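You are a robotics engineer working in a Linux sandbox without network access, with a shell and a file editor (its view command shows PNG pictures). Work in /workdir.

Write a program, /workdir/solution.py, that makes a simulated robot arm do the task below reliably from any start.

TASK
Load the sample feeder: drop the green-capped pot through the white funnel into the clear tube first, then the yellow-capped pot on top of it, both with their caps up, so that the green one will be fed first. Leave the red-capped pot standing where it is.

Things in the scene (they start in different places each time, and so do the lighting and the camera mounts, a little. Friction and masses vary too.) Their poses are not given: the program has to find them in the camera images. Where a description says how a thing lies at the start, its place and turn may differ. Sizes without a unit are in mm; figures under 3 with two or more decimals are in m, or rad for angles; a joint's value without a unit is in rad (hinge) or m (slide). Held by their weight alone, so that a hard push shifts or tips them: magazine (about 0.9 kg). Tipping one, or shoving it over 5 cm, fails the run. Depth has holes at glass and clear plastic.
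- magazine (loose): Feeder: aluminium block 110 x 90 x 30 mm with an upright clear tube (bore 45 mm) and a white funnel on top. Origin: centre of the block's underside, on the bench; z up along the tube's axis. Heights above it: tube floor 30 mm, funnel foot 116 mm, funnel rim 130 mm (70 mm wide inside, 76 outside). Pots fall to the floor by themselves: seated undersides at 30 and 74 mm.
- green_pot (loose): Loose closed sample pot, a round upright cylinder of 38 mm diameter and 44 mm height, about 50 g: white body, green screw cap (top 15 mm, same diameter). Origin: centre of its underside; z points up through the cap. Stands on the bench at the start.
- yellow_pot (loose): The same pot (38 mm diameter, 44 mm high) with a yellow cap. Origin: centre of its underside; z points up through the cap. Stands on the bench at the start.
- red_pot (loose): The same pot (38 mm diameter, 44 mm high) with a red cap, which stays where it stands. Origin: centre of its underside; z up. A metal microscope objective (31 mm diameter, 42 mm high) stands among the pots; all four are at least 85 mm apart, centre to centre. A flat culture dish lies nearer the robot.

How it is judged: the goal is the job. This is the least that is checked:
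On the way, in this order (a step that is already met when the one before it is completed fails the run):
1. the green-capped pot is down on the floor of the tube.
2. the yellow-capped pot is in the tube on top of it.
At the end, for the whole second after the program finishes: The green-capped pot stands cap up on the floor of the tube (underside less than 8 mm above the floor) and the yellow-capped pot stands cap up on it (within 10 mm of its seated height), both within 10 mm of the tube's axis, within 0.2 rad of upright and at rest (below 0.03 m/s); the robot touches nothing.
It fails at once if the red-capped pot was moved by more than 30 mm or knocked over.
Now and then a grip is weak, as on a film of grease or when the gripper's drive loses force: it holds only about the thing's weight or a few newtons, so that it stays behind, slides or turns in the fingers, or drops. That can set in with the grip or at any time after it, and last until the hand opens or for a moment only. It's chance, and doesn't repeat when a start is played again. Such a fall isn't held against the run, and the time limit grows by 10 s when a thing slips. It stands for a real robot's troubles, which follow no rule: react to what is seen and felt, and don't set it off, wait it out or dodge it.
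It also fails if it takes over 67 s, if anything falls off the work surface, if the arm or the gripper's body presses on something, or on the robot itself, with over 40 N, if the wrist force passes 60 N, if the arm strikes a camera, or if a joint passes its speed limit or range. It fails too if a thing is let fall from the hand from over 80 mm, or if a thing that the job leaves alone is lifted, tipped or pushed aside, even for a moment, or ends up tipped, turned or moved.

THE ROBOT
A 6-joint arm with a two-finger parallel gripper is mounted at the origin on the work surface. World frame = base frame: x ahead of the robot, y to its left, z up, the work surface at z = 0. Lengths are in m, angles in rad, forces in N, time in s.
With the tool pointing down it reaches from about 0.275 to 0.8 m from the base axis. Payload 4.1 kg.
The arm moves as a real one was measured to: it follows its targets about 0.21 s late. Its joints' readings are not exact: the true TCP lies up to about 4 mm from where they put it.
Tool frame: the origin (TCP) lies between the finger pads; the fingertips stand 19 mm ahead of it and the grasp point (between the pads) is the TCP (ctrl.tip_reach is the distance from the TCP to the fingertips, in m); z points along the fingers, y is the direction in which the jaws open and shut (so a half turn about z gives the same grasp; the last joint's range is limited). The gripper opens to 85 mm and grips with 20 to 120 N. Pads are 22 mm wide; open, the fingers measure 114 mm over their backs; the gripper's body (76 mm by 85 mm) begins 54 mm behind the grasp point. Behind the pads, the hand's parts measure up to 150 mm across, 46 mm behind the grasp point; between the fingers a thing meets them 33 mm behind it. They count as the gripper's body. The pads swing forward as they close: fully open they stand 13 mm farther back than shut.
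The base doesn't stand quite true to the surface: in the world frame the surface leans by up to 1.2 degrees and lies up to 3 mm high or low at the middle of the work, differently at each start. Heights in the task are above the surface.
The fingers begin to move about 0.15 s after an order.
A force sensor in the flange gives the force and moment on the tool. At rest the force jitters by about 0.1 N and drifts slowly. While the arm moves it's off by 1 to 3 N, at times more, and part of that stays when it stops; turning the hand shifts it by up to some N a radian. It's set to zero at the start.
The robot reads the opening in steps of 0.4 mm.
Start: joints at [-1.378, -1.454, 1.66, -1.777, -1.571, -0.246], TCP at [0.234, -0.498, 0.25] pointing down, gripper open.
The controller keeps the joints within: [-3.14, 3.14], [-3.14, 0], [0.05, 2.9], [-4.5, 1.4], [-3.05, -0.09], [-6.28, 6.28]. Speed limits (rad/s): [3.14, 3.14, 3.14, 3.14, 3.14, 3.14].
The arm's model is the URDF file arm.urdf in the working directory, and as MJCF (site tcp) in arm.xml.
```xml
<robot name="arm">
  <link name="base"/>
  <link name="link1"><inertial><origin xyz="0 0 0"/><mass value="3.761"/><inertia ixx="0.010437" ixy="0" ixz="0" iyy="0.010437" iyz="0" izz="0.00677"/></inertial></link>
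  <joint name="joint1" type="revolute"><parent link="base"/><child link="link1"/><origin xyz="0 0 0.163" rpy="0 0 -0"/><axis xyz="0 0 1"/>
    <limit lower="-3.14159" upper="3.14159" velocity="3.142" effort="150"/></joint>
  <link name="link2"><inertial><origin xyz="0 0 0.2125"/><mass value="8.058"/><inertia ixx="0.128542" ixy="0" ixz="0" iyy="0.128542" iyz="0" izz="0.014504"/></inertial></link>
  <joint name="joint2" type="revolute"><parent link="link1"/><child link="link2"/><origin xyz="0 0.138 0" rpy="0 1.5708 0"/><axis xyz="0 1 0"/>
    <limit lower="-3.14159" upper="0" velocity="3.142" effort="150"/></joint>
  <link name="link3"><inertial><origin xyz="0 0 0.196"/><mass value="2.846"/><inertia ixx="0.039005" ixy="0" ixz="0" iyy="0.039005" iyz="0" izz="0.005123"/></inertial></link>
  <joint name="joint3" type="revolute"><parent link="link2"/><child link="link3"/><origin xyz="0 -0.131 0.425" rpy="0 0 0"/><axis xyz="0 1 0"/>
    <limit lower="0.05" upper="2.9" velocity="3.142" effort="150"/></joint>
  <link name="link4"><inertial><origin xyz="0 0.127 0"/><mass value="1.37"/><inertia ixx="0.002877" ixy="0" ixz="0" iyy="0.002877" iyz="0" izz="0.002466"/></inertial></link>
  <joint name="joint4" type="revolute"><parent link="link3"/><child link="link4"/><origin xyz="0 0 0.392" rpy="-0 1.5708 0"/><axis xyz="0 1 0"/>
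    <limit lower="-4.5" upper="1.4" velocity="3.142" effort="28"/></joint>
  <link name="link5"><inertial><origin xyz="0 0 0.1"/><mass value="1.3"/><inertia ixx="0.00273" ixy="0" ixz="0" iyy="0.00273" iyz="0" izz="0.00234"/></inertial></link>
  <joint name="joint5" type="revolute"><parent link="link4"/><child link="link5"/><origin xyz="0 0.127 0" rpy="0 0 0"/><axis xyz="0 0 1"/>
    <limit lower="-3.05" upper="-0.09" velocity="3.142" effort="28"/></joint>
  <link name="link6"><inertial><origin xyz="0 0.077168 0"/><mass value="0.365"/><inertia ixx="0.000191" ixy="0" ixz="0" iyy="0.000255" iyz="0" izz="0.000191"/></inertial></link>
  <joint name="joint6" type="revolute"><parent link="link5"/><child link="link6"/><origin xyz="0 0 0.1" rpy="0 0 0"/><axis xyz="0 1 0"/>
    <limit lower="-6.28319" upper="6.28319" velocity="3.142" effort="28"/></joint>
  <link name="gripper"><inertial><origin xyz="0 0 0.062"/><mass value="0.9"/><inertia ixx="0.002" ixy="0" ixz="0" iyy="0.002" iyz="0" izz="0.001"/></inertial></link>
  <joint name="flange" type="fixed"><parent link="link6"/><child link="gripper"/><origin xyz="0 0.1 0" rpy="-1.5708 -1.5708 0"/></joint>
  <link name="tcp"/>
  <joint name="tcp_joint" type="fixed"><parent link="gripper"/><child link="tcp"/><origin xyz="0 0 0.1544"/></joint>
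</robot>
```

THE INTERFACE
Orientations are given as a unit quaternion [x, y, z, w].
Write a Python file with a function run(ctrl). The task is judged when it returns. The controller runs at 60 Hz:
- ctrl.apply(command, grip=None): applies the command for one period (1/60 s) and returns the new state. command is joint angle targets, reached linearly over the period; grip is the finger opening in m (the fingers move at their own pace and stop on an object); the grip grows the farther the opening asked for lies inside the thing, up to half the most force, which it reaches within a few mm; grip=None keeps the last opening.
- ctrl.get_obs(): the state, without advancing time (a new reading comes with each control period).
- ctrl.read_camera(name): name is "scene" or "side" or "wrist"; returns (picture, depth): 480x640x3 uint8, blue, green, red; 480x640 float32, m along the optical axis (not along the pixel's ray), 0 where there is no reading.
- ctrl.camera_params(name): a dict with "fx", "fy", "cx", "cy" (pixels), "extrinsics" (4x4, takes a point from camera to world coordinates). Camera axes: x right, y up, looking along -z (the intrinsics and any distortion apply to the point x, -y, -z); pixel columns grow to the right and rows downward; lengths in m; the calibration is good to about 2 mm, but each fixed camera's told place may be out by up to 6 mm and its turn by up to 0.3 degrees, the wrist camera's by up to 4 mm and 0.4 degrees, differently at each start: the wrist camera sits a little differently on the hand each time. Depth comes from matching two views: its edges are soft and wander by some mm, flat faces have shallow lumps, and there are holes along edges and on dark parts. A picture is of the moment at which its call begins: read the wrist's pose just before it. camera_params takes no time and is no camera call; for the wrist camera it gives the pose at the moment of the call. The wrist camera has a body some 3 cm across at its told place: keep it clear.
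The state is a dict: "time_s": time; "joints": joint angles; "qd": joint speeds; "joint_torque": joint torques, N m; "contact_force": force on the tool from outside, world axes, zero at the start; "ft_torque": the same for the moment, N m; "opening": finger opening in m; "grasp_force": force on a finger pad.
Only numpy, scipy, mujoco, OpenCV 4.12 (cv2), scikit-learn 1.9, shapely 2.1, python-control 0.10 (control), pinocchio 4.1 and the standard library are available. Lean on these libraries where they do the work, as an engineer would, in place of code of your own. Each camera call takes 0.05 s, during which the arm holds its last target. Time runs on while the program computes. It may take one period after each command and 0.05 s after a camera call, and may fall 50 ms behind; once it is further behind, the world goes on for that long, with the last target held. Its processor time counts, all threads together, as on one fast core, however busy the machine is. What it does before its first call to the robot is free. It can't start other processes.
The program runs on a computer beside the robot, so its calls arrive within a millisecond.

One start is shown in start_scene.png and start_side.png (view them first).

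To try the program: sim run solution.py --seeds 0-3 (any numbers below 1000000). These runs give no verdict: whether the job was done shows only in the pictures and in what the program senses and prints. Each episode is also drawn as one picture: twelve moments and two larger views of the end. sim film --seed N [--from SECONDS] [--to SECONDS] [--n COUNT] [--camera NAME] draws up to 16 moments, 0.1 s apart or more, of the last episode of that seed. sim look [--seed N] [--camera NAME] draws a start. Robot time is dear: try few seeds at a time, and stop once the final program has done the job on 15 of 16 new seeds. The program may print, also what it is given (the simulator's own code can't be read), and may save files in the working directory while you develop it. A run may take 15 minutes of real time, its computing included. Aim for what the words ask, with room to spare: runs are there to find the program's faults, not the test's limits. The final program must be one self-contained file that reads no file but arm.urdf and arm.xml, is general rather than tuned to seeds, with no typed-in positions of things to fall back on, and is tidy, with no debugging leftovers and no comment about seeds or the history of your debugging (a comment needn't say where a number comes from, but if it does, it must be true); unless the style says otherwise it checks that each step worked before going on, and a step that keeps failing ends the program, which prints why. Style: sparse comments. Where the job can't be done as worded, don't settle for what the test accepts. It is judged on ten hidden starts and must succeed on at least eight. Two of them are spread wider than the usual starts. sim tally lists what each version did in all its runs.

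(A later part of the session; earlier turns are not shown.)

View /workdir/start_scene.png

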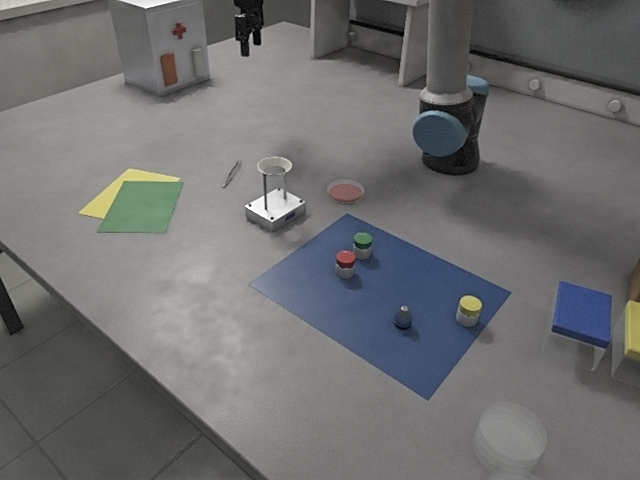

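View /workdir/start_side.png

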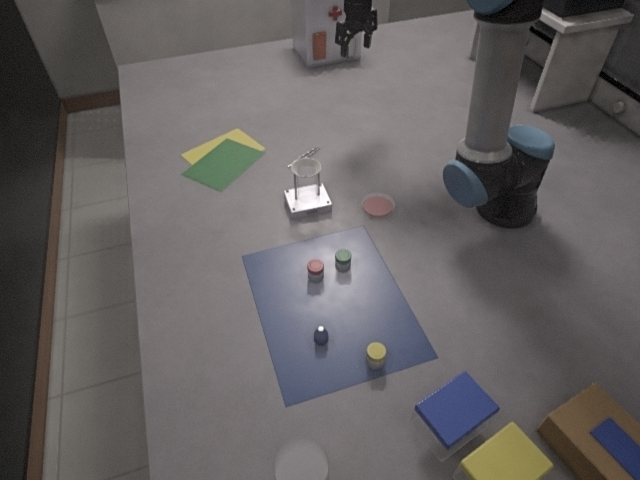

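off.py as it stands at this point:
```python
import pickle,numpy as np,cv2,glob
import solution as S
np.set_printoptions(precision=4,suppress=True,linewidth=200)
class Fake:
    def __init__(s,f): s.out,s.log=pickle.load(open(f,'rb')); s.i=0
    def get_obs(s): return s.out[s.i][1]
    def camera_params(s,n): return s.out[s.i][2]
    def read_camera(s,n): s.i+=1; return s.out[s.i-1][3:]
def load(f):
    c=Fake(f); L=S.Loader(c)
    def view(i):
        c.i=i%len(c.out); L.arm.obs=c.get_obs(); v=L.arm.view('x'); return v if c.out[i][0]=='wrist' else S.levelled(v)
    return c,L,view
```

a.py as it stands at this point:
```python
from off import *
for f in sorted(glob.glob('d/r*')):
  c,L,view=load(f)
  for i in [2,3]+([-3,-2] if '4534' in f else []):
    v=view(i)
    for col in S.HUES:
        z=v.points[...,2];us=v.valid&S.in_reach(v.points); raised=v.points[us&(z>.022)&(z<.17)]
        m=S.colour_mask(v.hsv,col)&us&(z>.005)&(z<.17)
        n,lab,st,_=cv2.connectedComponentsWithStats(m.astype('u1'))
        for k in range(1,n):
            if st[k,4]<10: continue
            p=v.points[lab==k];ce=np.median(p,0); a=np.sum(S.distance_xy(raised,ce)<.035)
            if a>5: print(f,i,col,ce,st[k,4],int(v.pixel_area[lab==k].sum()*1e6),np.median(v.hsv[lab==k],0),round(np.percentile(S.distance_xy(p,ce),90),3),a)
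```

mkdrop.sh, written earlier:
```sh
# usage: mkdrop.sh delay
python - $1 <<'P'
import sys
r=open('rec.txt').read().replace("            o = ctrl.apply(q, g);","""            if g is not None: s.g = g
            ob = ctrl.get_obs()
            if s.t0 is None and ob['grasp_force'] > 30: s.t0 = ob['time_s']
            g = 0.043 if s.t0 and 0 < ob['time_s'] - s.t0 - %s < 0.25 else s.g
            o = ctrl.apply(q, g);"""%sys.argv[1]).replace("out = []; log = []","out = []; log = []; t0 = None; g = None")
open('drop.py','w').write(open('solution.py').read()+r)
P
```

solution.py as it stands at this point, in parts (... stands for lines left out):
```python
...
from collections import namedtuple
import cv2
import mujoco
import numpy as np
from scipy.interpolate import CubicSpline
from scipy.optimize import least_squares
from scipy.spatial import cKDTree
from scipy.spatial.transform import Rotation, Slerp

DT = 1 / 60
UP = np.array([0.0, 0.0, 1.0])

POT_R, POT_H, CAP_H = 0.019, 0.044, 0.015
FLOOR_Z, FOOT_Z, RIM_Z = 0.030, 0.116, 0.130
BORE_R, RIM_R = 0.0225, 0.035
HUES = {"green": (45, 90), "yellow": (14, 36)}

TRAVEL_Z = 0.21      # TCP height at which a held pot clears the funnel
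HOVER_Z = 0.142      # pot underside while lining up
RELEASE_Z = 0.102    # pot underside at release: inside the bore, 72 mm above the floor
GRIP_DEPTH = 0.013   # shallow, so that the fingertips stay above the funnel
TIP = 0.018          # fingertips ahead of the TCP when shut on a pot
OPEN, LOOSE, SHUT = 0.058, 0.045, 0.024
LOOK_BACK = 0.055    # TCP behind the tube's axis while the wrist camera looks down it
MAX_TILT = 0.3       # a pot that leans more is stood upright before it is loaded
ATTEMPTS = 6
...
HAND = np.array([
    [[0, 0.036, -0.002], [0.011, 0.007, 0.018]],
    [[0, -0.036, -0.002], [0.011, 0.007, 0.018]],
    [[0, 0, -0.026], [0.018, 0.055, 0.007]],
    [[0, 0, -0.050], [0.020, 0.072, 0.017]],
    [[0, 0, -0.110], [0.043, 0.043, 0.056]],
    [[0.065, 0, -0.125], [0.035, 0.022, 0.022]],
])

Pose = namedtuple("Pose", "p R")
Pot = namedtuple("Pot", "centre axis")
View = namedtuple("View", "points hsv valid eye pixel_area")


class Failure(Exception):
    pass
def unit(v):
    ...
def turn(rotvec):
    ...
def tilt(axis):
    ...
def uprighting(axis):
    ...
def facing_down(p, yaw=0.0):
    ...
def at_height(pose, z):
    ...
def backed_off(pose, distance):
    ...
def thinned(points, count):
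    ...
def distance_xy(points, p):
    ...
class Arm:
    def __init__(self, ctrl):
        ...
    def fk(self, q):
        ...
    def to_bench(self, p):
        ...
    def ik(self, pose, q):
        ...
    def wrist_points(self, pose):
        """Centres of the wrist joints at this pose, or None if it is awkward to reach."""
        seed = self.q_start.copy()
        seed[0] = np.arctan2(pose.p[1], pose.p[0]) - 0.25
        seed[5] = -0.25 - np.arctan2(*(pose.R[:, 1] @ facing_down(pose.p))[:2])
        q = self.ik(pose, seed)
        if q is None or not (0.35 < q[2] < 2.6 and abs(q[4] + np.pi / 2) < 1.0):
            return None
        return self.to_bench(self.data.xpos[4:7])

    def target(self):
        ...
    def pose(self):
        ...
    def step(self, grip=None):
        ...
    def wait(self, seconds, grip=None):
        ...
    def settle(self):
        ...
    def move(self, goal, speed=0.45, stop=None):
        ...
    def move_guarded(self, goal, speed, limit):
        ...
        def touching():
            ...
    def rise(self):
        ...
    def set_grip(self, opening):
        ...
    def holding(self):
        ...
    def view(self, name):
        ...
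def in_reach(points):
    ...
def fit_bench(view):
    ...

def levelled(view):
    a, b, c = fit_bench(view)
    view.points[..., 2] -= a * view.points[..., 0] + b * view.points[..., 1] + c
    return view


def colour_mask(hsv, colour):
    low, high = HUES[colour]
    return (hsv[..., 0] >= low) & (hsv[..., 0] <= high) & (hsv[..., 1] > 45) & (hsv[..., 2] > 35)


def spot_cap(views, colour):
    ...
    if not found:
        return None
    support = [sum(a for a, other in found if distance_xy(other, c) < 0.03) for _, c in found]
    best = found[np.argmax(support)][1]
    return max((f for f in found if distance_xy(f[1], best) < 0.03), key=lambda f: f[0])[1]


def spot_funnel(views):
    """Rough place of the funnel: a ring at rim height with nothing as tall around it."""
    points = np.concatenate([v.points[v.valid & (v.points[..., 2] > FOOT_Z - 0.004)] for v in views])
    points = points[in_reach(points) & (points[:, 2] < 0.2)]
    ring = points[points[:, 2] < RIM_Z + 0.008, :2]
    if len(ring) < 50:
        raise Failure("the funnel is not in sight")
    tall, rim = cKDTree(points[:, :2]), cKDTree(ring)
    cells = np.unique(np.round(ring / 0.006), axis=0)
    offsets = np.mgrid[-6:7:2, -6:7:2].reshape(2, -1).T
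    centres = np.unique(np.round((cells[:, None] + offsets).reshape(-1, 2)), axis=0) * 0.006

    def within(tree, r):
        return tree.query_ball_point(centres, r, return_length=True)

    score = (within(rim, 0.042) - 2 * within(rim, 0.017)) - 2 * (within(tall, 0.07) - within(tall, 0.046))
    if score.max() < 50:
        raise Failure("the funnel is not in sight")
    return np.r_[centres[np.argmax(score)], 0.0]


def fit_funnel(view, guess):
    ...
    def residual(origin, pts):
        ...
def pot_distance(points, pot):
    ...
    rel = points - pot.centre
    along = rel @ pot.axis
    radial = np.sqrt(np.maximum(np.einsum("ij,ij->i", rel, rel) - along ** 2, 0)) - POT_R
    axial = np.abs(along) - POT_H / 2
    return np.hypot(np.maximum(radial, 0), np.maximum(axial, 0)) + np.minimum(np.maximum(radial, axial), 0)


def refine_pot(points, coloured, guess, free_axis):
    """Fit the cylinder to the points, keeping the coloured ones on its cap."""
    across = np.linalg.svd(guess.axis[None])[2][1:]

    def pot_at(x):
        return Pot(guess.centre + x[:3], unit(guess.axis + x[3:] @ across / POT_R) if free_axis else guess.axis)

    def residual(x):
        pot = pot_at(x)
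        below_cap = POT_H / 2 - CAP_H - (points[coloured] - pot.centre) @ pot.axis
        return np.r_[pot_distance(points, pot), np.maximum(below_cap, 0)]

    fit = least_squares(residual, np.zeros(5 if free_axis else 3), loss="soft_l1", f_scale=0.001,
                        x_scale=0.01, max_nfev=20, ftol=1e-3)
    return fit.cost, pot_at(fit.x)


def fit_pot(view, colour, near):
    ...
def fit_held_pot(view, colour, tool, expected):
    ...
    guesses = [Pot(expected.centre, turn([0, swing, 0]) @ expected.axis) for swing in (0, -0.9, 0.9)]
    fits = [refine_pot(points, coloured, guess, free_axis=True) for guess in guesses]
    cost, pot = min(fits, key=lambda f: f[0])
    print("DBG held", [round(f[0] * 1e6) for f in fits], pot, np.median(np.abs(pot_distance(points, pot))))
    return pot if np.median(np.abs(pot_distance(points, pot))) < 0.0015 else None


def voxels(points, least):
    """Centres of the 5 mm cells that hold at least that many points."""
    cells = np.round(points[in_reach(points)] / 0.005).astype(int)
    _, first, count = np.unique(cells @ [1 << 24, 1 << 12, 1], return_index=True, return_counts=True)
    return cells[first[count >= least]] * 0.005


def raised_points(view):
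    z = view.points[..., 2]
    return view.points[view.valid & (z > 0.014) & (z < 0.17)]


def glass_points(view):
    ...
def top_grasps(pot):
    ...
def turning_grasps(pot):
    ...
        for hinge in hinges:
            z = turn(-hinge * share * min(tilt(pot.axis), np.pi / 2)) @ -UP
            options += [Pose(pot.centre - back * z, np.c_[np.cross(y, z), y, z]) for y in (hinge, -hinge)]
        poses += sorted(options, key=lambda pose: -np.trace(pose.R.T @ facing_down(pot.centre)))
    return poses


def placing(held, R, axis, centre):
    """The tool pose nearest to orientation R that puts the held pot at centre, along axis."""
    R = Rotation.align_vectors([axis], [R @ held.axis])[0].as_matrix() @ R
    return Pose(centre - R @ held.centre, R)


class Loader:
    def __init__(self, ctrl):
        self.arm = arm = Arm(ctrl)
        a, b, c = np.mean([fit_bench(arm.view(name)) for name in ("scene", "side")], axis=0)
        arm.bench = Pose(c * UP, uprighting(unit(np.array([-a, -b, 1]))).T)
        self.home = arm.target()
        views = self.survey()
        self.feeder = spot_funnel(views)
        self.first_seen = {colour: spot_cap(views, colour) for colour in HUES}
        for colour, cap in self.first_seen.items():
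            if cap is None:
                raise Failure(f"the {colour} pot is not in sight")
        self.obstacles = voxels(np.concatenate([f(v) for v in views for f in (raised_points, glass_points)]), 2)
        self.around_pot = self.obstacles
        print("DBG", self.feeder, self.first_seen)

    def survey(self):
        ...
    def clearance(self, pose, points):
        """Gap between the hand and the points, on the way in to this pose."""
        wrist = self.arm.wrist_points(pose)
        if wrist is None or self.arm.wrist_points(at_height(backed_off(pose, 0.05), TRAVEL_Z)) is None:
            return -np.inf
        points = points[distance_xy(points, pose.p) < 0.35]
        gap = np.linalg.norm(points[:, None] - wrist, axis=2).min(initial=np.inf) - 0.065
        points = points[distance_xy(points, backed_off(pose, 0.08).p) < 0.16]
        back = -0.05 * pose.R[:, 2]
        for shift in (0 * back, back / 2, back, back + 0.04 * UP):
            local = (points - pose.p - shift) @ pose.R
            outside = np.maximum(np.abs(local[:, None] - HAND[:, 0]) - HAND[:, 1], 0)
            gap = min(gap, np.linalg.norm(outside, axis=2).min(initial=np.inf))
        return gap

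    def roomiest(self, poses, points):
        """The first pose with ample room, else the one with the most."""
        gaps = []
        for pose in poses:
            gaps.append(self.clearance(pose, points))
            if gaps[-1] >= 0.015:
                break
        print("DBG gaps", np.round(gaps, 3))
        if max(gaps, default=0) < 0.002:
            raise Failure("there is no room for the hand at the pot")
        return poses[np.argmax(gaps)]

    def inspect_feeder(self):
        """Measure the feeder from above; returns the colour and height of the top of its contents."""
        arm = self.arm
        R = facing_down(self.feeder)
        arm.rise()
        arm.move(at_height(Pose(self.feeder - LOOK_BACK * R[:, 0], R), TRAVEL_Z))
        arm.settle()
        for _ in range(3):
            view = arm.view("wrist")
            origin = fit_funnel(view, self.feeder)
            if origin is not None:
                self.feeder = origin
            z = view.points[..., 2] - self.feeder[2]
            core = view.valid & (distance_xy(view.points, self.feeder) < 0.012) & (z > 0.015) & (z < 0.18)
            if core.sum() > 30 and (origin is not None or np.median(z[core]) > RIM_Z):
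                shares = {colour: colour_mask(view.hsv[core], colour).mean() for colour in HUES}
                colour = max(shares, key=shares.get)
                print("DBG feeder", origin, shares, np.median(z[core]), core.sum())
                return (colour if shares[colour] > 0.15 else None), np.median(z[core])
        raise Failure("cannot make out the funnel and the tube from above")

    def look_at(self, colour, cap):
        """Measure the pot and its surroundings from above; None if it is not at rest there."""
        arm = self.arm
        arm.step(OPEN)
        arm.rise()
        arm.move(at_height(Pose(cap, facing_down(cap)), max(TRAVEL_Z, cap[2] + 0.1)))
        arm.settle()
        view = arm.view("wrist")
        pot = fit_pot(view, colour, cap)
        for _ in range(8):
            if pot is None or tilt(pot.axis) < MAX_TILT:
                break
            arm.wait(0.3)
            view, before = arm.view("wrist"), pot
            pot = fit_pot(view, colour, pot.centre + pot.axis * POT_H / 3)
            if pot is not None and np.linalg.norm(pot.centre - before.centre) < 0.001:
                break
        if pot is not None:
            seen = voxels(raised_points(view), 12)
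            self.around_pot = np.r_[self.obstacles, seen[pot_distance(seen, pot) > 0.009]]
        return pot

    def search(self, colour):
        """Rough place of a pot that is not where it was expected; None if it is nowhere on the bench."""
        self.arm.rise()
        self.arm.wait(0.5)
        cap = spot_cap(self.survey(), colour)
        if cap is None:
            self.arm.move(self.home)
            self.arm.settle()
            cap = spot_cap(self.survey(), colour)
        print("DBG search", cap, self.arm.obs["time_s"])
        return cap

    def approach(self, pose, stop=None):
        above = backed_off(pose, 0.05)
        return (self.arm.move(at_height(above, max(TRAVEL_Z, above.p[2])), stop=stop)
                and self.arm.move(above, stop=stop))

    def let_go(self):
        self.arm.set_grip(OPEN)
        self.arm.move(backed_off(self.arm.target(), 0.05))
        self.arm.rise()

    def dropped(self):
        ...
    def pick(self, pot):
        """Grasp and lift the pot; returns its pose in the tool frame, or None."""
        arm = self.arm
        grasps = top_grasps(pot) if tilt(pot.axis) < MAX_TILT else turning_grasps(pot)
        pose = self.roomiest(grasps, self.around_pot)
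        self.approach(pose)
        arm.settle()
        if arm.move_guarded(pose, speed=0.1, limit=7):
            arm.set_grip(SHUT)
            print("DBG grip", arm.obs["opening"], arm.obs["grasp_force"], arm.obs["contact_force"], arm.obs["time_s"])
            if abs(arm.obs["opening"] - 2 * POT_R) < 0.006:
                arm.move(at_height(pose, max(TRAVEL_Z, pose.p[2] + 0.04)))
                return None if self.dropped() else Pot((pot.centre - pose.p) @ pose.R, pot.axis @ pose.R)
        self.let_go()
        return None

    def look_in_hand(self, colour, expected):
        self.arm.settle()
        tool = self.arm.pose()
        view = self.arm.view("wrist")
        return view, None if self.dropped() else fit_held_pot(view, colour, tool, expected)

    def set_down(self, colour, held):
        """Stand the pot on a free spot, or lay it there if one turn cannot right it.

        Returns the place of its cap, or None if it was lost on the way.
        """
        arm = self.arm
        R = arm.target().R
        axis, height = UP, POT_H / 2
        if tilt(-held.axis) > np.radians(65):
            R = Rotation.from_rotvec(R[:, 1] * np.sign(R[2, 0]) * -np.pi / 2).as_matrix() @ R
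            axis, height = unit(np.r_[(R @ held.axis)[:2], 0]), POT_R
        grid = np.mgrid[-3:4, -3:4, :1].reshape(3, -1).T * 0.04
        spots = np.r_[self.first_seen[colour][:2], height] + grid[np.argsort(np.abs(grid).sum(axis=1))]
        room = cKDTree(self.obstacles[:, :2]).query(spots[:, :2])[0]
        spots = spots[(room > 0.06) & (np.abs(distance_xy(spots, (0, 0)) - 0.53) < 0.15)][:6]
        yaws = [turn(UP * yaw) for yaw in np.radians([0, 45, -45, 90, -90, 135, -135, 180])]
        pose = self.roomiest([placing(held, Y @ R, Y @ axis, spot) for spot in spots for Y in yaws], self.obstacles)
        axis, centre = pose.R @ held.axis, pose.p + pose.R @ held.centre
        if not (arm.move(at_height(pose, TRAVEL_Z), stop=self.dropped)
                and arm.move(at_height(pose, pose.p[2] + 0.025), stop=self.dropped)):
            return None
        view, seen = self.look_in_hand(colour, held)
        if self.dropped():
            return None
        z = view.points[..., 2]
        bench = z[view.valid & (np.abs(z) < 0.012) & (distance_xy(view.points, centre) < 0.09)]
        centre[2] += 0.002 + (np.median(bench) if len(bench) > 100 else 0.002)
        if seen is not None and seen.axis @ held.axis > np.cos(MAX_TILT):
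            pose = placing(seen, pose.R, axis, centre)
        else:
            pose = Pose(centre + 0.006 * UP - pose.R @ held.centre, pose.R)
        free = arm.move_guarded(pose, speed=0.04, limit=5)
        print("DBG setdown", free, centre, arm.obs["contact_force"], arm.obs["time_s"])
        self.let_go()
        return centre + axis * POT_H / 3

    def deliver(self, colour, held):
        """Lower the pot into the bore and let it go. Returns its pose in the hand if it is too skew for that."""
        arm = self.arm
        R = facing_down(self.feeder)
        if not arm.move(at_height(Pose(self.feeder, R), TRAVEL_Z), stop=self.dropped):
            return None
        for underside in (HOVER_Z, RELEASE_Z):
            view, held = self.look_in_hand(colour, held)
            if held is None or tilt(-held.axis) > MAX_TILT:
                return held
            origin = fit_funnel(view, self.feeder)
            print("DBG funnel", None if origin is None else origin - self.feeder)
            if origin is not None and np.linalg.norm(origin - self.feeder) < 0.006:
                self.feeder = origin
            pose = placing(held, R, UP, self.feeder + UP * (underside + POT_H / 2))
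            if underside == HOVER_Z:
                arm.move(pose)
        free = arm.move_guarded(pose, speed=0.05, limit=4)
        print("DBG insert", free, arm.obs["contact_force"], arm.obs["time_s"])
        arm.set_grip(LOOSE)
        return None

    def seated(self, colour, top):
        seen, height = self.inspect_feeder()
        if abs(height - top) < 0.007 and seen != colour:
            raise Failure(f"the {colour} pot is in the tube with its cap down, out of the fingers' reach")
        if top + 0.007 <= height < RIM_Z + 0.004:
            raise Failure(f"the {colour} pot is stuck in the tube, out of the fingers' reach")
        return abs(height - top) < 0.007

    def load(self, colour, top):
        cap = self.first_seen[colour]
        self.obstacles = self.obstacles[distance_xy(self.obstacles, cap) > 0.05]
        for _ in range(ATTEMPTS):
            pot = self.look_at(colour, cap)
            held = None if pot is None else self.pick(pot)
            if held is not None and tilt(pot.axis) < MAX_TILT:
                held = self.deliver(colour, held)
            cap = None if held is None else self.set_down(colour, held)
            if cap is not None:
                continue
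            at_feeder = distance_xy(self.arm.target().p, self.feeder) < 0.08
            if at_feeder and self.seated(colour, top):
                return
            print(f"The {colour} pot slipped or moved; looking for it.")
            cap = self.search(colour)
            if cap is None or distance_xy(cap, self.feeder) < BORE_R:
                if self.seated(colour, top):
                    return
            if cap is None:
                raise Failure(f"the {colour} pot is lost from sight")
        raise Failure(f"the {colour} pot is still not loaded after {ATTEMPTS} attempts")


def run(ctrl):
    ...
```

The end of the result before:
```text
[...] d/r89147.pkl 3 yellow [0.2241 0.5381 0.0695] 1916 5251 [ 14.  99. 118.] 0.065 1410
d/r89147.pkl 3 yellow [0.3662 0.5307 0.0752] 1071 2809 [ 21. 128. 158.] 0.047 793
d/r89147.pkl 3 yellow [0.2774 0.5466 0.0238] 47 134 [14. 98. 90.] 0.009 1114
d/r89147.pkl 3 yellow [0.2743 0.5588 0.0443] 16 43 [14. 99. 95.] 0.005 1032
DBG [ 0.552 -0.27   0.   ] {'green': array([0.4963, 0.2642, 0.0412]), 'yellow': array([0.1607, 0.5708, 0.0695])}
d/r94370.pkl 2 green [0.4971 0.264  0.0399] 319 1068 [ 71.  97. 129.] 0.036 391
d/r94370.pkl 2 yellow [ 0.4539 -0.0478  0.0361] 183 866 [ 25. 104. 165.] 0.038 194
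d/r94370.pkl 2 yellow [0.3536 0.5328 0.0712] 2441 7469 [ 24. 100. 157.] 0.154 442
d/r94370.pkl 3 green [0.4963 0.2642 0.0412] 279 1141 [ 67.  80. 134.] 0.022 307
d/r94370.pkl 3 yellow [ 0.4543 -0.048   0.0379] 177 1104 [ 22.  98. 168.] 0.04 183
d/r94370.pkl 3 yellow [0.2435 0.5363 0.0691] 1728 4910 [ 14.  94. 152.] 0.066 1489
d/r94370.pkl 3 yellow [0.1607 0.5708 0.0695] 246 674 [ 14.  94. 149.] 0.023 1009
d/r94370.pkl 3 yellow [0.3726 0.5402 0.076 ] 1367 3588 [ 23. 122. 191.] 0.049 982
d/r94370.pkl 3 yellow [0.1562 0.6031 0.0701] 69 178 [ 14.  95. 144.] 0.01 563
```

```bash
cd /workdir; cat > edit.py <<'E'
s=open('solution.py').read()
def rep(a,b):
    global s
    assert s.count(a)==1,a
    s=s.replace(a,b)
def block(a,b,new):
    global s
    i=s.index(a); j=s.index(b,i); s=s[:i]+new+s[j:]
rep('"yellow": (14, 36)','"yellow": (17, 38)')
rep("0.35 < q[2] < 2.6 and abs(q[4] + np.pi / 2) < 1.0","0.35 < q[2] < 2.75 and abs(q[4] + np.pi / 2) < 1.1")
rep('''Pose = namedtuple("Pose"''','''CORNERS = np.mgrid[-1:2:2, -1:2:2, -1:2:2].reshape(3, -1).T
BODY_CORNERS = (HAND[2:, :1] + HAND[2:, 1:] * CORNERS).reshape(-1, 3)

Pose = namedtuple("Pose"''')
rep("])\n\nCORNERS","])\nCORNERS")
block("def colour_mask","def spot_funnel",'''def colour_mask(hsv, colour, saturation=45):
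    low, high = HUES[colour]
    return (hsv[..., 0] >= low) & (hsv[..., 0] <= high) & (hsv[..., 1] > saturation) & (hsv[..., 2] > 25)


def spot_cap(views, colour, heights):
    """Rough place of the cap: the best cap-sized patch of its colour on something small and raised."""
    found = []
    for view in views:
        z = view.points[..., 2]
        usable = view.valid & in_reach(view.points) & (z < 0.17)
        raised, raised_area = view.points[usable & (z > 0.022)], view.pixel_area[usable & (z > 0.022)]
        mask = colour_mask(view.hsv, colour) & usable & (z > 0.005)
        _, labels, stats, _ = cv2.connectedComponentsWithStats(mask.astype(np.uint8))
        for i in np.flatnonzero(stats[1:, cv2.CC_STAT_AREA] >= 10) + 1:
            patch = labels == i
            centre = np.median(view.points[patch], axis=0).astype(float)
            size = stats[i, 2:4].max() * np.sqrt(np.median(view.pixel_area[patch]))
            r = distance_xy(raised, centre)
            if size < 0.062 and heights[0] < centre[2] < heights[1] and raised_area[r < 0.04].sum() > 2e-4:
                as_tall = (r > 0.035) & (r < 0.07) & (raised[:, 2] > max(0.036, centre[2] - 0.012))
                found.append((view.pixel_area[patch].sum() / (1 + raised_area[as_tall].sum() / 3e-4), centre))
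    if not found:
        return None
    support = [sum(score for score, other in found if distance_xy(other, c) < 0.03) for _, c in found]
    best = found[np.argmax(support)][1]
    return max((f for f in found if distance_xy(f[1], best) < 0.03), key=lambda f: f[0])[1]


''')
block("def refine_pot","def voxels",'''def best_pot(points, coloured, guesses):
    """Fit the cylinder from each guess, keeping the coloured points on its cap; None if none fits."""
    def pot_at(x, guess, across):
        return Pot(guess.centre + x[:3], unit(guess.axis + x[3:] @ across / POT_R))

    def residual(x, *frame):
        pot = pot_at(x, *frame)
        below_cap = POT_H / 2 - CAP_H - (points[coloured] - pot.centre) @ pot.axis
        return np.r_[pot_distance(points, pot), np.maximum(below_cap, 0)]

    fits = []
    for guess in guesses:
        frame = guess, np.linalg.svd(guess.axis[None])[2][1:]
        fit = least_squares(residual, np.zeros(5), args=frame, loss="cauchy", f_scale=0.002,
                            x_scale=0.01, max_nfev=20, ftol=1e-3)
        fits.append((fit.cost, pot_at(fit.x, *frame)))
    pot = min(fits, key=lambda f: f[0])[1]
    error = np.abs(pot_distance(points, pot))
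    print("DBG fit", [round(f[0] * 1e6) for f in fits], pot, np.mean(error < 0.002).round(2), np.mean(error < 0.008).round(2), coloured.sum())
    return pot if np.sum(error < 0.002) > max(0.6 * np.sum(error < 0.008), 0.3 * len(points)) else None


def fit_pot(view, colour, near):
    """Pose of the loose pot whose cap is near the given place, or None."""
    z = view.points[..., 2]
    region = view.valid & (distance_xy(view.points, near) < 0.07) & (z < near[2] + 0.06)
    region &= z > max(0.009, near[2] - 0.03)
    points, coloured = view.points[region].astype(float), colour_mask(view.hsv[region], colour)
    cap = np.median(points[coloured], axis=0) if coloured.sum() > 200 else near
    close = distance_xy(points, cap) < 0.044
    if np.sum(distance_xy(points, cap) < 0.022) < 300:
        return None
    top = np.percentile(points[distance_xy(points, cap) < 0.022, 2], 85)
    middle = np.median(points[(distance_xy(points, cap) < 0.035) & (np.abs(points[:, 2] - top) < 0.006)], axis=0)
    points, coloured = thinned(points[close], 500), thinned(coloured[close], 500)
    guesses = [Pot(np.r_[middle[:2], top - POT_H / 2], sign * UP) for sign in (1, -1)]
    for angle in np.radians(np.arange(0, 360, 60)):
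        axis = np.array([np.cos(angle), np.sin(angle), 0])
        guesses.append(Pot(np.r_[cap[:2], top - POT_R] - axis * POT_H / 3, axis))
    pot = best_pot(points, coloured, guesses)
    if pot is None:
        return None
    if coloured.sum() < 10 and pot.axis @ (cap - pot.centre) < 0:
        pot = Pot(pot.centre, -pot.axis)  # no colour seen from here: go by where the cap was spotted
    if tilt(pot.axis) < 0.08:
        pot = Pot(pot.centre + (pot.axis - UP) * POT_H / 2, UP)
    return pot


def fit_held_pot(view, colour, tool, expected):
    """Pose of the pot in the tool frame, or None if it is not between the fingers."""
    region = view.valid & (view.points[..., 2] > 0.012) & (view.hsv[..., 2] > 35)
    points = (view.points[region] - tool.p) @ tool.R
    between = (np.abs(points[:, 1]) < POT_R) & (points[:, 2] > -0.028) & (pot_distance(points, expected) < 0.015)
    if between.sum() < 1500:
        return None
    coloured = colour_mask(thinned(view.hsv[region][between], 700), colour)
    guesses = [Pot(expected.centre, turn([0, swing, 0]) @ expected.axis) for swing in (0, -0.9, 0.9)]
    return best_pot(thinned(points[between], 700), coloured, guesses)


''')
block("def raised_points","def placing",'''def obstacle_points(view):
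    """Whatever stands on the bench; wide holes in the depth count as low glassware."""
    z = view.points[..., 2]
    holes = cv2.erode((~view.valid).astype(np.uint8), np.ones((7, 7), np.uint8)) > 0
    return np.r_[view.points[view.valid & (z > 0.014) & (z < 0.17)], view.points[holes] + 0.01 * UP]


def grasps(pot):
    """Tool poses for taking the pot, best first."""
    def leaning(hinges, lean, back, sides=(1, -1)):
        poses = []
        for hinge in hinges:
            z = turn(-hinge * lean) @ -UP
            poses += [Pose(pot.centre - back * z, np.c_[np.cross(y, z), y, z]) for y in np.outer(sides, hinge)]
        return sorted(poses, key=lambda pose: -np.trace(pose.R.T @ facing_down(pot.centre)))

    headings = [facing_down(pot.centre, yaw) for yaw in np.radians([0, 30, -30, 60, -60, 90, -90, 120, -120, 150, -150, 180])]
    hinges = [R[:, 1] for R in headings]
    angle = tilt(pot.axis)
    if angle < MAX_TILT:
        p = pot.centre + pot.axis * (POT_H / 2 - GRIP_DEPTH + TIP)
        return [Pose(p, uprighting(pot.axis).T @ R) for R in headings], leaning(hinges, 0.5, 0.02)
    if angle < np.pi - MAX_TILT:
        hinges = [unit(np.cross(pot.axis, UP))]
    # Leaning toward the cap now, and away from it to set down, turns the cap upward.
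    swing = min(angle, np.pi / 2)
    turning = leaning(hinges, swing / 2, 0.011) + leaning(hinges, swing / 3, 0.011, sides=(-1,))
    return turning, leaning(hinges, 0, 0.009) + leaning(hinges, 0, 0.014) + leaning(hinges, -0.4, 0.011)


def fit_for_bore(held):
    return tilt(-held.axis) < MAX_TILT and held.centre[2] > TIP + POT_H / 2 - GRIP_DEPTH - 0.004


''')
rep("spot_cap(views, colour) for colour in HUES}","spot_cap(views, colour, (POT_H - CAP_H, POT_H + 0.01)) for colour in HUES}")
rep("voxels(np.concatenate([f(v) for v in views for f in (raised_points, glass_points)]), 2)","voxels(np.concatenate([obstacle_points(view) for view in views]), 2)")
rep('''        gap = np.linalg.norm(points[:, None] - wrist, axis=2).min(initial=np.inf) - 0.065
''','''        gap = np.linalg.norm(points[:, None] - wrist, axis=2).min(initial=wrist[:, 2].min()) - 0.065
        gap = min(gap, pose.p[2] + (BODY_CORNERS @ pose.R[2]).min() - 0.005)
''')
block("    def roomiest","    def inspect_feeder",'''    def roomiest(self, points, *choices):
        """From the first list of poses that has room: the first with ample room, else the roomiest."""
        for poses in choices:
            gaps = []
            for pose in poses:
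                gaps.append(self.clearance(pose, points))
                if gaps[-1] >= 0.015:
                    break
            print("DBG gaps", np.round(gaps, 3))
            if max(gaps, default=0) > (0.001 if poses is choices[-1] else 0.006):
                return poses[np.argmax(gaps)]
        raise Failure("there is no room for the hand")

''')
rep("colour_mask(view.hsv[core], colour).mean()","colour_mask(view.hsv[core], colour, saturation=28).mean()")
rep('''            seen = voxels(raised_points(view), 12)
            self.around_pot = np.r_[self.obstacles, seen[pot_distance(seen, pot) > 0.009]]
''','''            seen = voxels(obstacle_points(view), 12)
            self.around_pot = np.r_[self.obstacles[distance_xy(self.obstacles, pot.centre) > 0.07],
                                    seen[pot_distance(seen, pot) > 0.009]]
''')
s=s.replace("spot_cap(self.survey(), colour)","spot_cap(self.survey(), colour, (0, 0.17))")
block("    def approach","    def let_go","")
rep('''        grasps = top_grasps(pot) if tilt(pot.axis) < MAX_TILT else turning_grasps(pot)
        pose = self.roomiest(grasps, self.around_pot)
        self.approach(pose)
''','''        pose = self.roomiest(self.around_pot, *grasps(pot))
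        above = backed_off(pose, 0.05)
        arm.move(at_height(above, max(TRAVEL_Z, above.p[2])))
        arm.move(above)
''')
block("    def look_in_hand","        grid =",'''    def look_in_hand(self, colour, expected):
        self.arm.settle()
        for _ in range(3):
            tool, view = self.arm.pose(), self.arm.view("wrist")
            held = fit_held_pot(view, colour, tool, expected)
            self.arm.step()
            if self.dropped():
                return view, None
            if held is not None:
                break
        return view, held

    def set_down(self, colour, held):
        """Put the pot on a free spot, as nearly cap up as the grasp allows.

        Returns the place of its cap, or None if it was lost on the way.
        """
        arm = self.arm
        R = arm.target().R
        if tilt(-held.axis) < np.radians(65):
            upward, height = held.axis, POT_H / 2
        elif tilt(-held.axis) < np.radians(155):
            upward, height = unit(held.axis[2] * held.axis - UP), POT_R
        else:
            upward, height = -held.axis, POT_H / 2
        R = uprighting(R @ upward) @ R
        axis = R @ held.axis
''')
rep("self.roomiest([placing(held, Y @ R, Y @ axis, spot) for spot in spots for Y in yaws], self.obstacles)","self.roomiest(self.obstacles, [placing(held, Y @ R, Y @ axis, spot) for spot in spots for Y in yaws])")
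block("    def deliver","    def seated",'''    def deliver(self, colour, held):
        """Lower the pot into the bore and let it go.

        Returns its pose in the hand if it sits too badly there for that, else None.
        """
        arm = self.arm
        R = facing_down(self.feeder)
        if not arm.move(at_height(Pose(self.feeder, R), TRAVEL_Z), stop=self.dropped):
            return None
        for underside in (HOVER_Z, RELEASE_Z) * 3:
            view, seen = self.look_in_hand(colour, held)
            if self.dropped():
                return None
            if seen is None or not fit_for_bore(seen):
                arm.rise()
                return held if seen is None else seen
            held, origin = seen, fit_funnel(view, self.feeder)
            print("DBG funnel", None if origin is None else origin - self.feeder)
            if origin is not None and np.linalg.norm(origin - self.feeder) < 0.008:
                self.feeder = origin
            pose = placing(held, R, UP, self.feeder + UP * (underside + POT_H / 2))
            if underside == HOVER_Z:
                arm.move(pose)
                continue
            free = arm.move_guarded(pose, speed=0.05, limit=4)
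            print("DBG insert", free, arm.obs["contact_force"], arm.obs["time_s"])
            if free or arm.pose().p[2] < pose.p[2] + 0.005:
                arm.set_grip(LOOSE)
                return None
            arm.move(at_height(pose, pose.p[2] + HOVER_Z - RELEASE_Z))
        raise Failure(f"the {colour} pot keeps catching on the funnel")

''')
rep("if held is not None and tilt(pot.axis) < MAX_TILT:","if held is not None and fit_for_bore(held):")
open('solution.py','w').write(s)
E
python edit.py; cat > a.py <<'E'
from off import *
import time
for f in sorted(glob.glob('d/r*')):
  c,L,view=load(f)
  t=time.time();print(S.fit_pot(view(5),'green',L.first_seen['green']),time.time()-t)
  if '4534' in f: print(S.spot_cap([view(-3),view(-2)],'green',(0,.17)))
  if '94370' in f:
    cap=S.spot_cap([view(-4),view(-3)],'green',(0,.17));v=view(-1);pot=S.fit_pot(v,'green',cap)
    g=S.grasps(pot); print([(round(p.R[2,0],2)) for p in g[0]])
E
python a.py; bash mkdrop.sh 1.6; sim run drop.py --seeds 13,15 | grep -v "DBG funnel"
```

```text
DBG [ 0.696 -0.18   0.   ] {'green': array([0.5294, 0.1765, 0.0426]), 'yellow': array([0.5554, 0.0816, 0.0419])}
DBG fit [210, 5328, 456, 302, 211, 210, 210, 215] Pot(centre=array([0.5256, 0.1676, 0.0206]), axis=array([-0.0059,  0.0011,  1.    ])) 0.96 1.0 494
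Pot(centre=array([0.5255, 0.1676, 0.0206]), axis=array([0., 0., 1.])) 0.3358039855957031
DBG [ 0.516 -0.24   0.   ] {'green': array([0.545 , 0.0863, 0.0397]), 'yellow': array([0.5601, 0.2278, 0.0424])}
DBG fit [289, 4860, 1143, 576, 290, 290, 290, 309] Pot(centre=array([0.544 , 0.0798, 0.0241]), axis=array([0.003 , 0.0081, 1.    ])) 0.93 0.98 444
Pot(centre=array([0.5441, 0.08  , 0.0241]), axis=array([0., 0., 1.])) 0.17764711380004883
[ 0.5566 -0.1469  0.0377]
DBG [ 0.426 -0.132  0.   ] {'green': array([ 0.531 , -0.0452,  0.0385]), 'yellow': array([ 0.6555, -0.0325,  0.0407])}
DBG fit [298, 4689, 1290, 917, 299, 299, 1336, 342] Pot(centre=array([ 0.5227, -0.0506,  0.0221]), axis=array([-0.0119, -0.002 ,  0.9999])) 0.95 0.99 440
Pot(centre=array([ 0.5225, -0.0506,  0.0221]), axis=array([0., 0., 1.])) 0.15251898765563965
DBG [ 0.48 -0.3   0.  ] {'green': array([0.4384, 0.09  , 0.0425]), 'yellow': array([0.5464, 0.1753, 0.0415])}
DBG fit [242, 5437, 323, 266, 242, 242, 243, 248] Pot(centre=array([0.4295, 0.0868, 0.0211]), axis=array([-0.0063,  0.0118,  0.9999])) 0.96 0.99 502
Pot(centre=array([0.4294, 0.087 , 0.0211]), axis=array([0., 0., 1.])) 0.22338271141052246
DBG [ 0.558 -0.168  0.   ] {'green': array([0.5901, 0.101 , 0.0434]), 'yellow': array([0.5187, 0.1683, 0.0431])}
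DBG fit [282, 4780, 850, 364, 282, 281, 282, 286] Pot(centre=array([0.5838, 0.097 , 0.0234]), axis=array([-0.0244, -0.0017,  0.9997])) 0.95 0.99 442
Pot(centre=array([0.5833, 0.0969, 0.0234]), axis=array([0., 0., 1.])) 0.23314929008483887
DBG [ 0.552 -0.27   0.   ] {'green': array([0.4963, 0.2642, 0.0412]), 'yellow': array([ 0.4543, -0.048 ,  0.0379])}
DBG fit [269, 4793, 334, 930, 274, 270, 272, 272] Pot(centre=array([0.4987, 0.2581, 0.0215]), axis=array([ 0.0011, -0.0009,  1.    ])) 0.95 1.0 443
Pot(centre=array([0.4987, 0.2581, 0.0215]), axis=array([0., 0., 1.])) 0.1864783763885498
DBG fit [954, 2828, 272, 272, 272, 965, 2194, 958] Pot(centre=array([0.5752, 0.1766, 0.0178]), axis=array([ 0.3587,  0.9332, -0.0194])) 0.96 0.98 204
[np.float64(-0.71), np.float64(0.71), np.float64(0.5)]
seed 13: ran (50.53 s, 0.43 s of it while the program computed)
  peaks (forces smoothed over 0.04 s; joint_speed as a share of its limit): {'wrist_N': 9.15, 'joint_speed': 0.51}
  printed:
    DBG [ 0.552 -0.27   0.   ] {'green': array([0.4963, 0.2642, 0.0412]), 'yellow': array([ 0.4543, -0.048 ,  0.0379])}
    DBG feeder [ 0.5556 -0.2732 -0.0013] {'green': np.float64(0.0), 'yellow': np.float64(0.0)} 0.030766267282249148 1377
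    DBG fit [219, 4758, 399, 572, 223, 220, 219, 219] Pot(centre=array([0.4987, 0.2579, 0.0216]), axis=array([-0.0037, -0.0251,  0.9997])) 0.96 1.0 442
    DBG gaps [0.063]
    DBG grip 0.035328 59.24929618835449 [ 1.7599 -2.2425  5.8131] 8.0
    The green pot slipped or moved; looking for it.
    DBG search [0.5043 0.1161 0.0235] 10.5
    DBG fit [721, 2166, 704, 778, 781, 144, 144, 704] Pot(centre=array([0.5241, 0.1152, 0.0178]), axis=array([-0.909 , -0.4167,  0.0054])) 0.98 1.0 148
    DBG fit [707, 2226, 708, 738, 739, 141, 141, 708] Pot(centre=array([0.5241, 0.1152, 0.0177]), axis=array([-0.9174, -0.3981,  0.0013])) 0.98 1.0 152
    DBG gaps [0.021]
    DBG grip 0.036096 60.041075348854065 [-0.4145 -2.8326  0.9793] 16.45
    DBG gaps [0.026]
    DBG fit [345, 980, 345] Pot(centre=array([-0.0003,  0.0018,  0.0105]), axis=array([-0.7047, -0.0147, -0.7093])) 0.94 0.97 268
    DBG setdown True [0.4963 0.3042 0.0244] [ 4.5895 -0.8264  0.4098] 22.4333
    DBG fit [246, 4758, 439, 549, 248, 246, 246, 252] Pot(centre=array([0.497 , 0.3037, 0.0217]), axis=array([-0.005,  0.008,  1.   ])) 0.95 0.99 436
    DBG gaps [0.047]
    DBG grip 0.035328 59.31217074394226 [ 2.0245 -2.1059  5.3026] 29.3083
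    DBG fit [177, 177, 177] Pot(centre=array([-0.0004,  0.0017,  0.0272]), axis=array([-0.0039,  0.0004, -1.    ])) 0.98 0.99 536
    DBG fit [222, 222, 222] Pot(centre=array([-0.0004,  0.0018,  0.0272]), axis=array([-0.002 , -0.0078, -1.    ])) 0.97 0.99 521
    DBG insert True [ 0.6714 -0.9164  0.277 ] 35.575
    DBG feeder [ 0.5555 -0.2733 -0.0014] {'green': np.float64(1.0), 'yellow': np.float64(0.0)} 0.07512657553958525 1842
    The green pot is seated, cap up.
    DBG fit [235, 4862, 531, 245, 235, 235, 236, 242] Pot(centre=array([ 0.4536, -0.0544,  0.0214]), axis=array([-0.0102,  0.0067,  0.9999])) 0.96 1.0 450
    DBG gaps [0.062]
    DBG grip 0.035328 58.980878591537476 [-0.0125 -0.8479  8.0452] 42.1417
    DBG fit [234, 234, 235] Pot(centre=array([-0.0007,  0.0016,  0.027 ]), axis=array([-0.0006, -0.0006, -1.    ])) 0.96 0.98 591
    DBG fit [228, 228, 228] Pot(centre=array([-0.0007,  0.0015,  0.027 ]), axis=array([ 0.0019, -0.0081, -1.    ])) 0.96 0.98 561
    DBG insert True [ 0.9205 -1.2681 -0.162 ] 47.175
    DBG feeder [ 0.5555 -0.2732 -0.0014] {'green': np.float64(0.0), 'yellow': np.float64(1.0)} 0.11921583853554749 2609
    The yellow pot is seated, cap up.
    d/r94370.pkl
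seed 15: stopped at 67.00 s: out of time (67.0 s, 0.44 s of it while the program computed)
  peaks (forces smoothed over 0.04 s; joint_speed as a share of its limit): {'wrist_N': 7.2, 'joint_speed': 0.61}
  printed:
    DBG [ 0.516 -0.24   0.   ] {'green': array([0.546 , 0.0864, 0.0406]), 'yellow': array([0.5603, 0.2282, 0.0431])}
    DBG feeder [ 0.5196 -0.2414  0.0013] {'green': np.float64(0.0), 'yellow': np.float64(0.0)} 0.03062001155523884 1402
    DBG fit [221, 4848, 547, 241, 221, 221, 221, 225] Pot(centre=array([0.5442, 0.0799, 0.0239]), axis=array([0.0038, 0.0043, 1.    ])) 0.96 0.99 445
    DBG gaps [0.064]
    DBG grip 0.035328 59.1891610622406 [-2.5113 -0.3135  6.3942] 7.3
    DBG feeder [ 0.5194 -0.2415  0.0013] {'green': np.float64(0.0), 'yellow': np.float64(0.0)} 0.030579725198865676 1364
    The green pot slipped or moved; looking for it.
    DBG search [ 0.729  -0.212   0.0325] 10.8167
    DBG fit [564, 4014, 674, 1156, 553, 553, 287, 287] Pot(centre=array([ 0.8093, -0.2061,  0.0197]), axis=array([-0.0783, -0.995 ,  0.0616])) 0.96 1.0 323
    DBG fit [752, 2335, 763, 762, 765, 769, 178, 178] Pot(centre=array([ 0.8157, -0.207 ,  0.0203]), axis=array([-0.1085, -0.9941, -0.0033])) 0.94 1.0 155
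    DBG fit [765, 2319, 774, 1763, 766, 784, 158, 158] Pot(centre=array([ 0.8172, -0.2074,  0.0203]), axis=array([-0.11  , -0.9939, -0.0038])) 0.96 1.0 157
    DBG fit [741, 2334, 751, 751, 751, 753, 177, 177] Pot(centre=array([ 0.8171, -0.2064,  0.0203]), axis=array([-0.1148, -0.9934,  0.0019])) 0.93 1.0 156
    DBG fit [742, 2278, 747, 746, 743, 744, 168, 168] Pot(centre=array([ 0.8171, -0.2068,  0.0203]), axis=array([-0.104 , -0.9946, -0.0031])) 0.95 1.0 152
    DBG gaps [-inf -inf -inf]
    DBG gaps [0.043]
    DBG grip 0.036096 61.43136978149414 [ 0.5418 -0.3602  2.9848] 18.4083
    DBG gaps [0.042]
    DBG fit [452, 452, 1253] Pot(centre=array([ 0.006 , -0.0035,  0.0087]), axis=array([ 1.    , -0.0034,  0.0023])) 0.91 0.95 316
    DBG setdown True [0.546  0.1264 0.0236] [ 0.3152 -0.3523  0.0396] 24.2917
    DBG fit [755, 2281, 747, 1741, 832, 219, 219, 219] Pot(centre=array([0.5409, 0.131 , 0.0201]), axis=array([-0.1187, -0.9929, -0.0057])) 0.92 1.0 151
    DBG fit [860, 2594, 848, 2039, 925, 211, 204, 204] Pot(centre=array([0.5412, 0.1314, 0.0201]), axis=array([-0.1248, -0.9921,  0.0115])) 0.95 1.0 175
    DBG gaps [0.017]
    DBG grip 0.036096 60.25428771972656 [-2.1089 -2.2576  3.1548] 33.675
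    DBG gaps [0.001 0.    0.005 0.02 ]
    DBG fit [642, 1127, 642] Pot(centre=array([-0.0021, -0.0036,  0.0085]), axis=array([-0.7043,  0.008 , -0.7099])) 0.87 0.93 226
    DBG setdown True [0.546  0.1264 0.0258] [-0.2671 -2.5101  1.1866] 39.5583
    DBG fit [245, 4785, 852, 259, 254, 246, 245, 248] Pot(centre=array([0.5453, 0.1339, 0.0239]), axis=array([ 0.0083, -0.0142,  0.9999])) 0.94 0.99 438
    DBG gaps [0.026]
    DBG grip 0.035328 59.21341001987457 [-2.4799 -0.3531  5.7972] 47.825
    DBG fit [351, 351, 351] Pot(centre=array([ 0.0009, -0.0033,  0.0273]), axis=array([ 0.0054,  0.0022, -1.    ])) 0.93 0.97 537
    DBG fit [301, 301, 301] Pot(centre=array([ 0.0009, -0.0035,  0.0272]), axis=array([ 0.0002, -0.    , -1.    ])) 0.94 0.98 545
    DBG insert True [-1.6547  0.5563  0.3534] 53.325
    DBG feeder [ 0.5194 -0.2415  0.0013] {'green': np.float64(1.0), 'yellow': np.float64(0.0)} 0.07502962289204582 1872
    The green pot is seated, cap up.
    DBG fit [207, 4829, 240, 342, 208, 208, 210, 212] Pot(centre=array([0.5589, 0.2198, 0.0239]), axis=array([0.0133, 0.011 , 0.9999])) 0.95 0.99 442
    DBG gaps [0.063]
    DBG grip 0.035328 59.26536440849304 [-2.1651 -0.4544  5.62  ] 60.775
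    DBG fit [367, 367, 367] Pot(centre=array([ 0.0005, -0.0034,  0.0273]), axis=array([ 0.0042, -0.    , -1.    ])) 0.92 0.97 567
    DBG fit [374, 374, 374] Pot(centre=array([ 0.0007, -0.0034,  0.0273]), axis=array([ 0.0014, -0.0024, -1.    ])) 0.93 0.97 590
    DBG insert True [-1.3403 -0.1613  0.1508] 66.5917
    d/r4534.pkl
seed 13 drawn, picture: /workdir/pics/film_14_13.png
seed 15 drawn, picture: /workdir/pics/film_14_15.png
2 run
```

```bash
cd /workdir; sim film --seed 13 --from 14.5 --to 24.5 --n 16 --camera side; python - <<'E'
import pickle,numpy as np
out,log=pickle.load(open('d/r94370.pkl','rb'))
t=np.array([l[2]['time_s'] for l in log]);Q=np.array([l[0] for l in log])
v=np.abs(np.diff(Q,axis=0)).max(1)*60
import matplotlib.pyplot as plt
plt.figure(figsize=(18,4));plt.plot(t[1:],v);plt.xticks(range(0,51,2));plt.grid();plt.tight_layout();plt.savefig('m.png')
E
```

View /workdir/m.png

```text
picture: /workdir/pics/part_1_13.png
```

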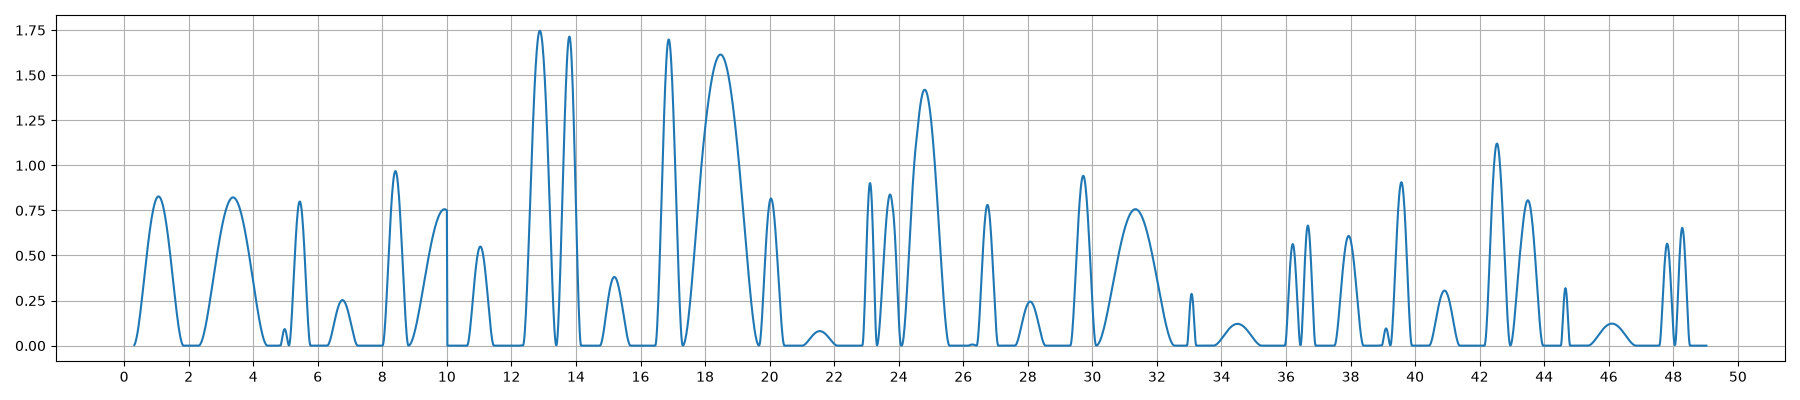

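View /workdir/pics/part_1_13.png

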